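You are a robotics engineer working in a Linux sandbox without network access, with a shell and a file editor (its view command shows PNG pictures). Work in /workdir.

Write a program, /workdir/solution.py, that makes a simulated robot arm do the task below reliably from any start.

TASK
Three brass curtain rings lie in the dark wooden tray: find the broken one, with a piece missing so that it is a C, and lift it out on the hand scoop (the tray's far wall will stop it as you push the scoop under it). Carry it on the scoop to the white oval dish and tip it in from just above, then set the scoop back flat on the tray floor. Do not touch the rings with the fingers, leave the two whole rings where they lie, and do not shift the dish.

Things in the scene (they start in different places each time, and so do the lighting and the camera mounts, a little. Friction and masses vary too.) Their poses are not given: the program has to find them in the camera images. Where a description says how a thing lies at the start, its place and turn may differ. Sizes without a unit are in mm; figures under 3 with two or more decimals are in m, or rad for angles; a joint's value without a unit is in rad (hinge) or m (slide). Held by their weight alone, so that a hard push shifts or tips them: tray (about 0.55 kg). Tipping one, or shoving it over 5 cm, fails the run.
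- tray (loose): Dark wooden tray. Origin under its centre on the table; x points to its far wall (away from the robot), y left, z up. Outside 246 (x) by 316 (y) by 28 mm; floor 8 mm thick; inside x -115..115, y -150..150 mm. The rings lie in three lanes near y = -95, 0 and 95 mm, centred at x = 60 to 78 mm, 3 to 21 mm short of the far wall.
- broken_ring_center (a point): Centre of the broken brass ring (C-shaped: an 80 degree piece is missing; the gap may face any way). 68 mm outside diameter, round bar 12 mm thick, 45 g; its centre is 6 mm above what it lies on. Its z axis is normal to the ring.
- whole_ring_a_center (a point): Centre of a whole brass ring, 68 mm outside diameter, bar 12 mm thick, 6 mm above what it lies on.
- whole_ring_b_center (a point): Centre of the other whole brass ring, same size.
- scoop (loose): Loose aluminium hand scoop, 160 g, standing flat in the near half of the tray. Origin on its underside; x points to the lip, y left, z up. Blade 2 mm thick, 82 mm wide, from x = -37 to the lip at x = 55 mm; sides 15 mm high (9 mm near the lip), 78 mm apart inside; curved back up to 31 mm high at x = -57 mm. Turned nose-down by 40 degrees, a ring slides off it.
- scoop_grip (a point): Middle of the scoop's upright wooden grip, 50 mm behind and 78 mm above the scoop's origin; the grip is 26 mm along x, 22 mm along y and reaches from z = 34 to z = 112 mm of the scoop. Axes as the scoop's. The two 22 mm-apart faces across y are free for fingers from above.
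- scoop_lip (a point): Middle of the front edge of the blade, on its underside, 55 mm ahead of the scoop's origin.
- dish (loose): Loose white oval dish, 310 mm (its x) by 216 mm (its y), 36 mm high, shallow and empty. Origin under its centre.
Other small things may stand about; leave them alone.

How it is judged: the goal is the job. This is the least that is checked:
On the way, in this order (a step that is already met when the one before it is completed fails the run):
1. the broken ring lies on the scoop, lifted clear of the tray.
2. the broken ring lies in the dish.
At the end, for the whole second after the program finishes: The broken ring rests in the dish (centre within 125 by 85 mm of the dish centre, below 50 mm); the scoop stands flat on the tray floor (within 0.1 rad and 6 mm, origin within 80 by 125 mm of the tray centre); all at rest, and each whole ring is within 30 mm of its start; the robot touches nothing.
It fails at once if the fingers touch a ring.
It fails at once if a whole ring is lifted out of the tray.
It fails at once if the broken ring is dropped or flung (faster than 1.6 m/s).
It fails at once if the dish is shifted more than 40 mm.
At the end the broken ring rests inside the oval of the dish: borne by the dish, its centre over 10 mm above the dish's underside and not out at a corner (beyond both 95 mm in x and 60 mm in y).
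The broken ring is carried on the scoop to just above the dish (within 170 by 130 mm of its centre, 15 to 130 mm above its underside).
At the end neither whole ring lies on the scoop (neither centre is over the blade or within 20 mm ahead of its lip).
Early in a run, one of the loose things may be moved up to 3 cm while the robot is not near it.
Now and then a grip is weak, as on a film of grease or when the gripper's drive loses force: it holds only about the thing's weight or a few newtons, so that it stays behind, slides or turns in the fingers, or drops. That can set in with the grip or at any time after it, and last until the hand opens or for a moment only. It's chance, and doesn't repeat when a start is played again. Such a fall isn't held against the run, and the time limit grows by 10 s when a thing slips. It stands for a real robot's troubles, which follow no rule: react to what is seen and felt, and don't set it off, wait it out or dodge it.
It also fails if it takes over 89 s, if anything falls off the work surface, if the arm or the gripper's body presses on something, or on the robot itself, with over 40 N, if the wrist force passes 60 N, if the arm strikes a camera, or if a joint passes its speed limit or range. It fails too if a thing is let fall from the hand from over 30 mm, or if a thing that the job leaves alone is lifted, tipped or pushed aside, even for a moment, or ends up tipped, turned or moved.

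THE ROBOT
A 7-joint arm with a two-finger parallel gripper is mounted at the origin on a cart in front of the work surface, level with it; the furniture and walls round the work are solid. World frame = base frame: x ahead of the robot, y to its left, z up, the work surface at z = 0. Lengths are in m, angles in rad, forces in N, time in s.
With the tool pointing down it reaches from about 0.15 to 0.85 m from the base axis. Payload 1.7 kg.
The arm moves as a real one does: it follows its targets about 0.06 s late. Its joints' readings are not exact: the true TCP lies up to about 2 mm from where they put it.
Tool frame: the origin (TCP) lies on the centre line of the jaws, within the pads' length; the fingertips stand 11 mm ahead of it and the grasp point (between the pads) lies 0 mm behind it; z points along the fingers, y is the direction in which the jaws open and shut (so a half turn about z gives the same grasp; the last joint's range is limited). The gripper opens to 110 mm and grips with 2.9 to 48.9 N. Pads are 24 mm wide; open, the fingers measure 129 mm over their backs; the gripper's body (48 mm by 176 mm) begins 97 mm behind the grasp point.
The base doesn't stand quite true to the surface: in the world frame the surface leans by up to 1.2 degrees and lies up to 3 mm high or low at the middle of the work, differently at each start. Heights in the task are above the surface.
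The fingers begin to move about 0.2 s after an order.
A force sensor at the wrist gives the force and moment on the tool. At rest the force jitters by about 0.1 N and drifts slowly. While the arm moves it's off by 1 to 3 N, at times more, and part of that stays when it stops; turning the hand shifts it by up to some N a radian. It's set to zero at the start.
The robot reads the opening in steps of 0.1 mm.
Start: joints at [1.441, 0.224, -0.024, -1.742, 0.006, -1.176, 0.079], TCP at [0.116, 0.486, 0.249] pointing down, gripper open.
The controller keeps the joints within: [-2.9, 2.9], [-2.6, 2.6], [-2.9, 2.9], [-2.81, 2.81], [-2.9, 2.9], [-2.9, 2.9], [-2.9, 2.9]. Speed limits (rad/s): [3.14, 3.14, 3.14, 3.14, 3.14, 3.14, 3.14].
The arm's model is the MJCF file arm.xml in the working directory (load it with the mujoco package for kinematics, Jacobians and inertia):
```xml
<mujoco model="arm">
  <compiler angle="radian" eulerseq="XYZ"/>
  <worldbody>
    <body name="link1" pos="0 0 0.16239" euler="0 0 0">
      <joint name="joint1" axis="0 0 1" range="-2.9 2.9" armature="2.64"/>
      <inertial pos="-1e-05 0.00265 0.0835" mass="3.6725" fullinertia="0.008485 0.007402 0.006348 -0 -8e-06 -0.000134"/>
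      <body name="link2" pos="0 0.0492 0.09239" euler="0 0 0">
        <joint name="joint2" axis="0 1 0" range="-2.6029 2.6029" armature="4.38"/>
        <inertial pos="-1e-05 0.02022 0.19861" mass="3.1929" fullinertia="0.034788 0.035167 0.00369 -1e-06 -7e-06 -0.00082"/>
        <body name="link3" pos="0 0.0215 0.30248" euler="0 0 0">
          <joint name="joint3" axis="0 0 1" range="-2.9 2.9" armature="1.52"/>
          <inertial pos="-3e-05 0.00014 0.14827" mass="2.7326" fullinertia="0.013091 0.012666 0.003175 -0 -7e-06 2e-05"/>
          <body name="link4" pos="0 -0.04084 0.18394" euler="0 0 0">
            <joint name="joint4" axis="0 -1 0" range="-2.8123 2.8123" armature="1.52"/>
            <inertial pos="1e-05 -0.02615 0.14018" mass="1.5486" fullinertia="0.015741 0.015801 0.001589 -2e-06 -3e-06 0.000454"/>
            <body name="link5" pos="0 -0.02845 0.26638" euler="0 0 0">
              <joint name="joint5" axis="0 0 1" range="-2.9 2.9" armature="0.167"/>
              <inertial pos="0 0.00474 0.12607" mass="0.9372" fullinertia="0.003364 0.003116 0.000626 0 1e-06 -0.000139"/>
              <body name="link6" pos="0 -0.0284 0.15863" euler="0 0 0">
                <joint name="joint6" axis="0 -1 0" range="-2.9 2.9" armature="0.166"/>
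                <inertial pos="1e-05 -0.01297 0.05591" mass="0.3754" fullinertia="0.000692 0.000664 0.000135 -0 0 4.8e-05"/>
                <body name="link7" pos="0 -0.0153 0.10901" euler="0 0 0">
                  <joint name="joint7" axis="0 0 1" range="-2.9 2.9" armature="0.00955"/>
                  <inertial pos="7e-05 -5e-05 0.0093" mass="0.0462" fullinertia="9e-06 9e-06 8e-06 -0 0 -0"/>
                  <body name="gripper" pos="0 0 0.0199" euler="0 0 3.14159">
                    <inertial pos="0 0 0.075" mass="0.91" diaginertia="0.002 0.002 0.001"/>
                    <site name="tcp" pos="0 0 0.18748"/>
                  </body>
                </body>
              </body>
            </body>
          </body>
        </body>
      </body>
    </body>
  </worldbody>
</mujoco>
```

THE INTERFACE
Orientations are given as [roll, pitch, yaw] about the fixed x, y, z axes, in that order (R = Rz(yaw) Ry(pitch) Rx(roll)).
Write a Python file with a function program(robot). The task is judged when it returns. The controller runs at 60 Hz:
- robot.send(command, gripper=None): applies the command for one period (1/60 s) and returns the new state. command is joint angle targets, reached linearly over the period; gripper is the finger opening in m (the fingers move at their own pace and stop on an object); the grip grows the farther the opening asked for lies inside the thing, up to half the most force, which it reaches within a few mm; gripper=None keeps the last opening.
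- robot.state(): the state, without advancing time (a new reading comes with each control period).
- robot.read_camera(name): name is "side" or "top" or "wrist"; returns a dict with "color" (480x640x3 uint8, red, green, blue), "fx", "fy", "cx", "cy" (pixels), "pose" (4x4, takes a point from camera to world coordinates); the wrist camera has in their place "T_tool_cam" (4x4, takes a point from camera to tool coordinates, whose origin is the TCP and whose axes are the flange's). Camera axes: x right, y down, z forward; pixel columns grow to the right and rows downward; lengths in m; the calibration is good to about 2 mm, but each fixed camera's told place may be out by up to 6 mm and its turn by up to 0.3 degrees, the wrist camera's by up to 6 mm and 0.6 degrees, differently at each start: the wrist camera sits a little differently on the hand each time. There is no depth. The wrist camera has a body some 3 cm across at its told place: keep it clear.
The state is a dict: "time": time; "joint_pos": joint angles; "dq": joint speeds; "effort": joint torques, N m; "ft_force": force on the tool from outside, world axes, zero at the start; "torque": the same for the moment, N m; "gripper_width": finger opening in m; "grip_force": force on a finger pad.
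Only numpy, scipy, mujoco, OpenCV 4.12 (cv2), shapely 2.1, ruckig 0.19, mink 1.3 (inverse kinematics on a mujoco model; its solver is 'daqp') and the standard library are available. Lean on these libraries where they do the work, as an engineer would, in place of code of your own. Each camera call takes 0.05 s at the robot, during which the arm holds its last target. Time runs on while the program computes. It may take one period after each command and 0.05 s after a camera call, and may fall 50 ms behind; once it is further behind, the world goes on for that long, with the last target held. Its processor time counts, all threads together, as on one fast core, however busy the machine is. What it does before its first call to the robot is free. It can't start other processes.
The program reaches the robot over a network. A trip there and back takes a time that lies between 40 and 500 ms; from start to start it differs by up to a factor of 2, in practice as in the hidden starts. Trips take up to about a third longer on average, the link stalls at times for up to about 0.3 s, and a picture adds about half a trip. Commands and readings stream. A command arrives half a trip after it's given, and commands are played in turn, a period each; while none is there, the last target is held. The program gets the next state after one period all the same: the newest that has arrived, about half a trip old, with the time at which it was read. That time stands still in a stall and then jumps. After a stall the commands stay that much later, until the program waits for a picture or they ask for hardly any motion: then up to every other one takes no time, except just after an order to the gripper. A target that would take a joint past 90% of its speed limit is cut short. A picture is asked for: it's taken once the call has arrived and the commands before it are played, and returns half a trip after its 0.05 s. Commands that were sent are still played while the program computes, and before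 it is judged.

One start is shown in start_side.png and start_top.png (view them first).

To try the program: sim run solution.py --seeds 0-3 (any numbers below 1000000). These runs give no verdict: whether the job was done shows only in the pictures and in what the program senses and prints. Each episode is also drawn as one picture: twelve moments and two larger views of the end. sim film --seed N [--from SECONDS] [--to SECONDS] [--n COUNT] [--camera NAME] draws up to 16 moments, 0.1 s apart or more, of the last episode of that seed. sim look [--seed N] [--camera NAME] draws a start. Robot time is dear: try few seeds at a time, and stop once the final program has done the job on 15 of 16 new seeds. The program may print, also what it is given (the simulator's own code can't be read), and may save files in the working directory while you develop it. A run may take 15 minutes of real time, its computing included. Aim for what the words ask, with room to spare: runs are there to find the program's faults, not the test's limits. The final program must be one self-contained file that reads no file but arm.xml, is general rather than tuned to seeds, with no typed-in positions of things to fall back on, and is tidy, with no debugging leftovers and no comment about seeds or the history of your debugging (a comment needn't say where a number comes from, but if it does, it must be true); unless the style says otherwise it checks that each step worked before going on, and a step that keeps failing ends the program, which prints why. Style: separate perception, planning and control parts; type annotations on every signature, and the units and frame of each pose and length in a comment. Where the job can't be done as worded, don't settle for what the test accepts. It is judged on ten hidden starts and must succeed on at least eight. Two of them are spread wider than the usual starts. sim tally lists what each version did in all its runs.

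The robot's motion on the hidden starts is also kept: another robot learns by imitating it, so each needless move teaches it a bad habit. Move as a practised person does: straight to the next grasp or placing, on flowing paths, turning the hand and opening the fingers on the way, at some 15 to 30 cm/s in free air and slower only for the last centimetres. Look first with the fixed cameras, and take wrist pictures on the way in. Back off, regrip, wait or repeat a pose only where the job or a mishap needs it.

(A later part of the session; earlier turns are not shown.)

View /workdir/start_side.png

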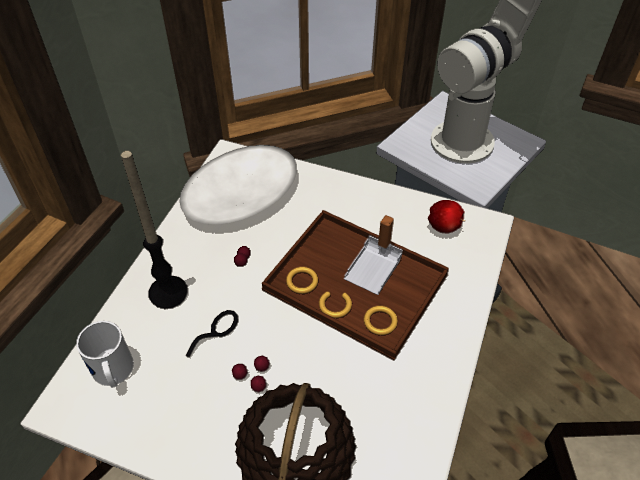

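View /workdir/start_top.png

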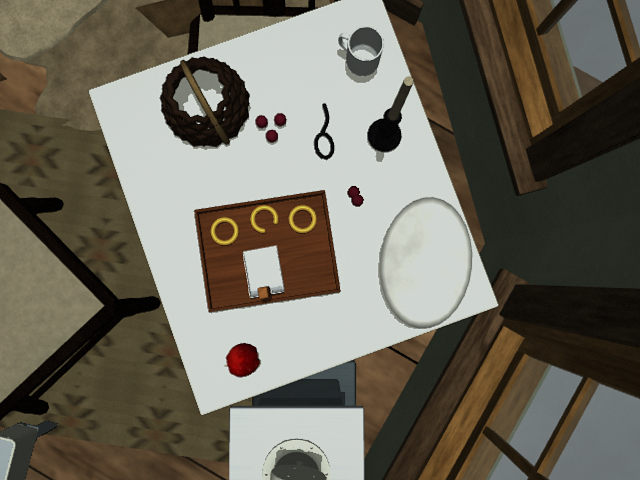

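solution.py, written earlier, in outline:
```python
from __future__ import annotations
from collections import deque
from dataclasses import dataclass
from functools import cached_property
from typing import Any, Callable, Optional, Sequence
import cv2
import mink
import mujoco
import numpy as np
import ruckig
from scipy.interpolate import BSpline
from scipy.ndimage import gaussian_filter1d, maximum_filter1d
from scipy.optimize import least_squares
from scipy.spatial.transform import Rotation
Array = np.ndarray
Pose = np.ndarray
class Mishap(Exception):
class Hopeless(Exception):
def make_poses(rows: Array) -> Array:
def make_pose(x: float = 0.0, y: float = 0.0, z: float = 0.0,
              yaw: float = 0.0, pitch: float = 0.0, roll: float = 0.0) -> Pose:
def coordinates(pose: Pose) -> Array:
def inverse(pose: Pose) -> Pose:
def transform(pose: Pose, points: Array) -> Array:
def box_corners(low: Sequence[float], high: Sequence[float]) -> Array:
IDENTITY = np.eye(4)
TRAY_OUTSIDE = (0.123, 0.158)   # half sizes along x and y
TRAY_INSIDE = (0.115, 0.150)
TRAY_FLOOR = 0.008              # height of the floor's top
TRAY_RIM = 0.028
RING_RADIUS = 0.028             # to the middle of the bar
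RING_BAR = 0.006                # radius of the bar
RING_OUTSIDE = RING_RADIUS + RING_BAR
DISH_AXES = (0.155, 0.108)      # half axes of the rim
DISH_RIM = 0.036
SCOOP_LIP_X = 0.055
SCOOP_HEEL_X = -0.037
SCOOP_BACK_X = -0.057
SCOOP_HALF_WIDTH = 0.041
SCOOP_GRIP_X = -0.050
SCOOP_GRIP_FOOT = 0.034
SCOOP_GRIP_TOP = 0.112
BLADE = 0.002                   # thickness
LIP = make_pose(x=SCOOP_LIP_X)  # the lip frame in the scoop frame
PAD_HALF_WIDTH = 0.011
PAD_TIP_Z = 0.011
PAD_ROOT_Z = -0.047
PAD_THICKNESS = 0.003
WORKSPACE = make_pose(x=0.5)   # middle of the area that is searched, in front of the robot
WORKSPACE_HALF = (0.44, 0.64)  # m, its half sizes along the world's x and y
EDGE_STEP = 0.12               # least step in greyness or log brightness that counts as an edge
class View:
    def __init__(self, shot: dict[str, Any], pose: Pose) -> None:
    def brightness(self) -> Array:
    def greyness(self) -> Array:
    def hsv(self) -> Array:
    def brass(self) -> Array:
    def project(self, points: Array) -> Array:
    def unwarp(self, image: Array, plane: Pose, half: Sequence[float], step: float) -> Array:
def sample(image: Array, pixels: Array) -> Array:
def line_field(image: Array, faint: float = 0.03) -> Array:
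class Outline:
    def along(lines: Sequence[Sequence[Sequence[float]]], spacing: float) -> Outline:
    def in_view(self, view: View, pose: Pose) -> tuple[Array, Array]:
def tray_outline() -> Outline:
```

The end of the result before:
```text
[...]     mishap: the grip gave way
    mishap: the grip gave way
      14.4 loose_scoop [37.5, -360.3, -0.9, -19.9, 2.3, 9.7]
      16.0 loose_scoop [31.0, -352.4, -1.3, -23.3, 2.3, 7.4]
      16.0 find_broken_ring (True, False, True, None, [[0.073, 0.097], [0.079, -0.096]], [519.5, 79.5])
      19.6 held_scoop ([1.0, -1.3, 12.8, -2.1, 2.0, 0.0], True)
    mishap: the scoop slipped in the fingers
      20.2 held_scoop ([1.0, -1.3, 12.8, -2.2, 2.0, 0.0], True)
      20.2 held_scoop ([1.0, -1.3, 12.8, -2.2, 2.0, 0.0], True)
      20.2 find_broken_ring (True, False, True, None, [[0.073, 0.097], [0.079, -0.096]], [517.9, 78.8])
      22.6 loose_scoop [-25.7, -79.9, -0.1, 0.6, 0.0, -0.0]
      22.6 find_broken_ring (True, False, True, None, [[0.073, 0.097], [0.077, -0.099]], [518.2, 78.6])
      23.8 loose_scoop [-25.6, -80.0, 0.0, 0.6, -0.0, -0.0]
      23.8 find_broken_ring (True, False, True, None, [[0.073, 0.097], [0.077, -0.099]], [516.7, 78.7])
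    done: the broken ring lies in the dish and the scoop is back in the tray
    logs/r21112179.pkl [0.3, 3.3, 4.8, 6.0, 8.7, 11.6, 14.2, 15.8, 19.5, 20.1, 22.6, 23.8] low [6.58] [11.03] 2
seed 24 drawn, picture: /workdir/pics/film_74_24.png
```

View /workdir/pics/film_71_14.png

View /workdir/pics/film_74_24.png

```bash
cd /workdir; cat > t8.py <<'E'
# offline: reach / joint speed / clearance over a wide spread of layouts, ideal robot
import itertools,numpy as np,solution as S
from solution import *
Q0=np.array([1.441,0.224,-0.024,-1.742,0.006,-1.176,0.079])
class R:
    def __init__(s): s.q=Q0.copy();s.L=[]
    def state(s): return dict(joint_pos=s.q,ft_force=np.zeros(3),grip_force=15.,gripper_width=.022)
    def send(s,q,g=None): s.q=q.copy();s.L.append(s.q);return s.state()
rng=np.random.default_rng(0);np.set_printoptions(precision=2,suppress=True,linewidth=200);out=[]
for i in range(120):
    tray=make_pose(rng.uniform(.43,.68),rng.uniform(0,.22),0,rng.uniform(-.35,.35));fl=tray@make_pose(z=.008)
    dish=make_pose(rng.uniform(.36,.68),rng.uniform(-.42,-.13));sc=fl@make_pose(-.047,rng.uniform(-.095,.095),yaw=rng.uniform(-.2,.2))
    rings=np.c_[rng.uniform(.06,.078,3),rng.permutation([-.095,0,.095])]
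    r=R();a=Arm(r);H=inverse(GRASP);lip=lambda:a.target()@H@LIP;err=[0]
    st=a.step
    def step(t,o=None):
        s=st(t,o);err[0]=max(err[0],np.linalg.norm(a.target()[:3,3]-t[:3,3]));return s
    a.step=step
    try:
        a.follow(plan_approach(sc));a.follow(plan_reach(a.target(),sc));h=choose_heading(fl,rings[0],rings[1:]);ln=Lane.towards(h,fl,rings[0],rings[1:])
        m=plan_line_up(ln,lip());n=len(m.poses);a.follow(m,H@LIP);a.follow(plan_push(ln,lip()),H@LIP);a.follow(plan_lift(lip()),H@LIP);a.follow(plan_delivery(lip(),dish),H@LIP)
        p=choose_resting_place(fl,lip(),rings[1:]);a.follow(plan_return(a.target(),p,.065));a.follow(plan_set_down(a.target(),H,p));e=''
    except Mishap as x: e=str(x)
    q=np.array(r.L);v=np.abs(np.diff(q,axis=0)).max()*60
    out.append((v,err[0]*1000,q[:,3].min(),q[:,3].max(),q[:,5].max(),h,n))
    if e or v>2 or err[0]>.002 or h or n!=2: print(coordinates(tray)[[0,1,3]],dish[:2,3],np.array(out[-1]),e)
print(np.min(out,0),np.max(out,0))
E
python t8.py
```

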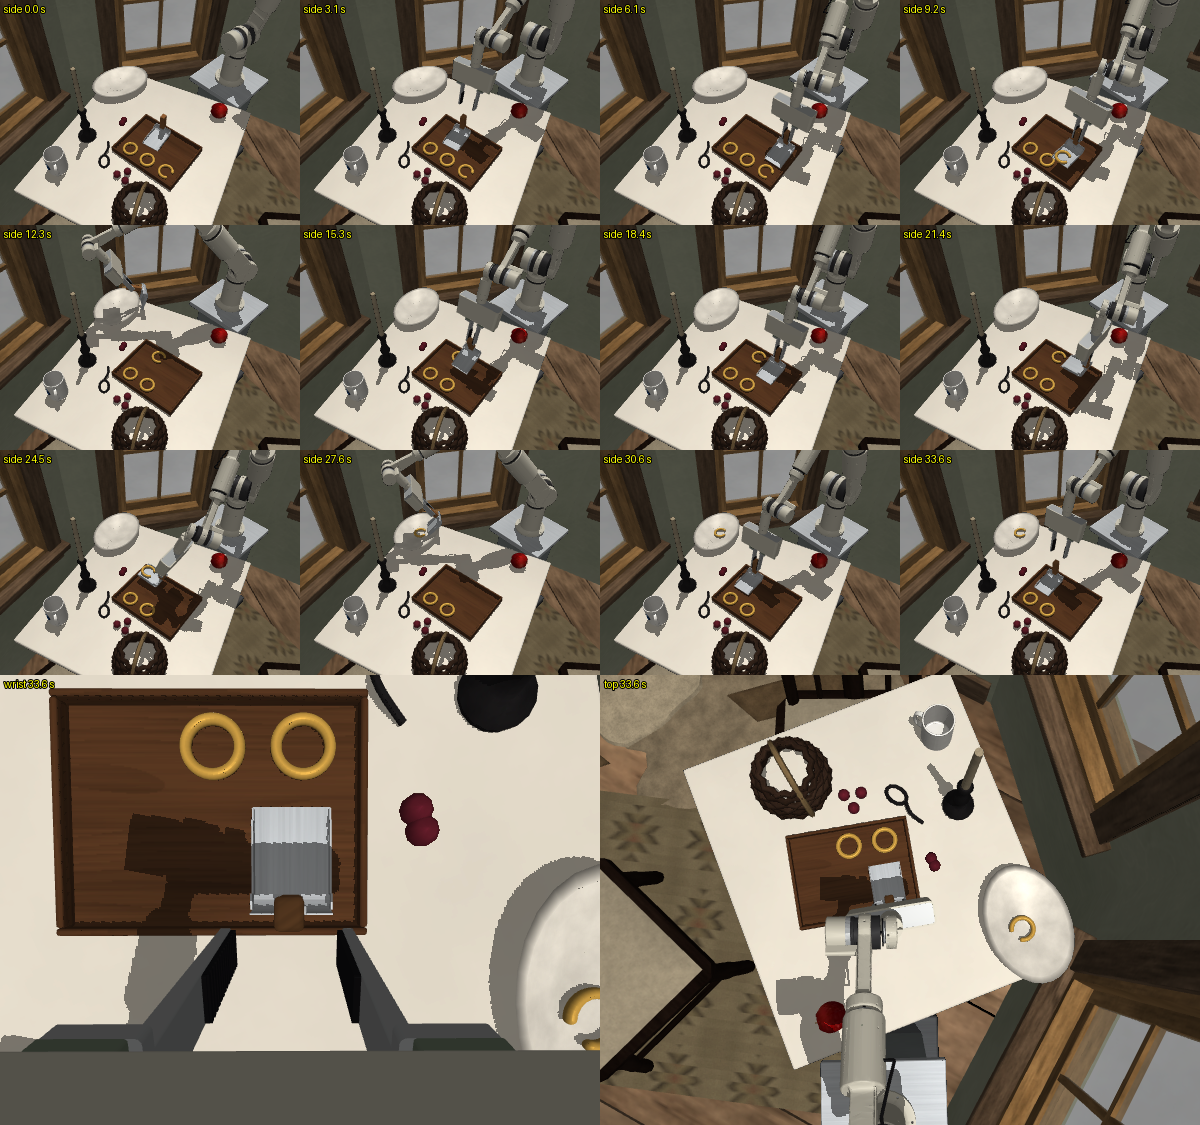

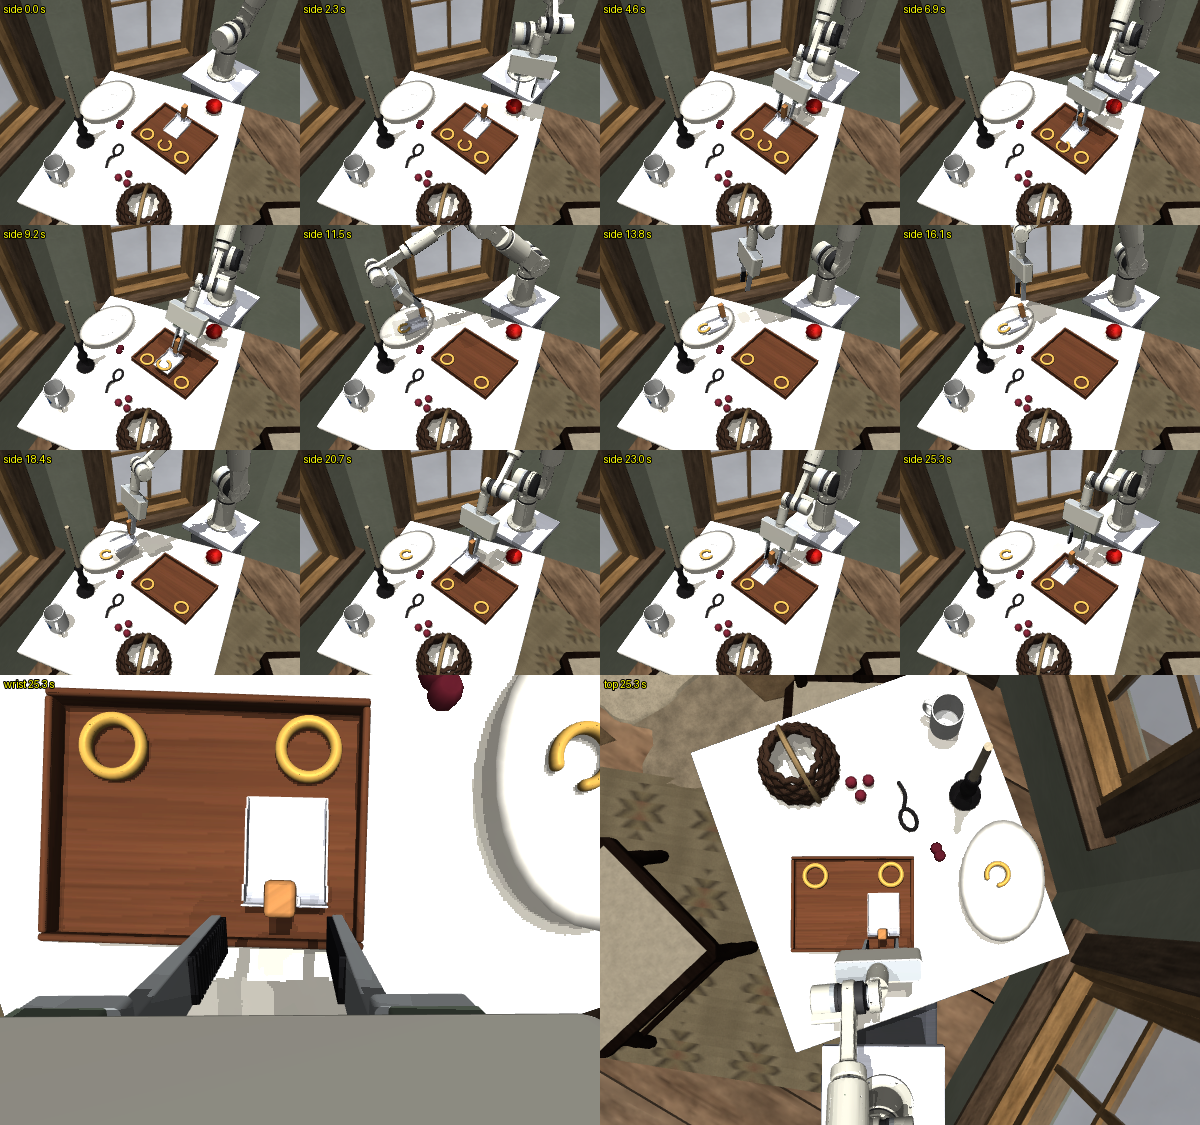

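```text
[ 0.99  0.   -2.54 -1.74 -0.61  0.    2.  ] [ 1.8   0.01 -1.98 -0.5  -0.35  0.    2.  ]
```

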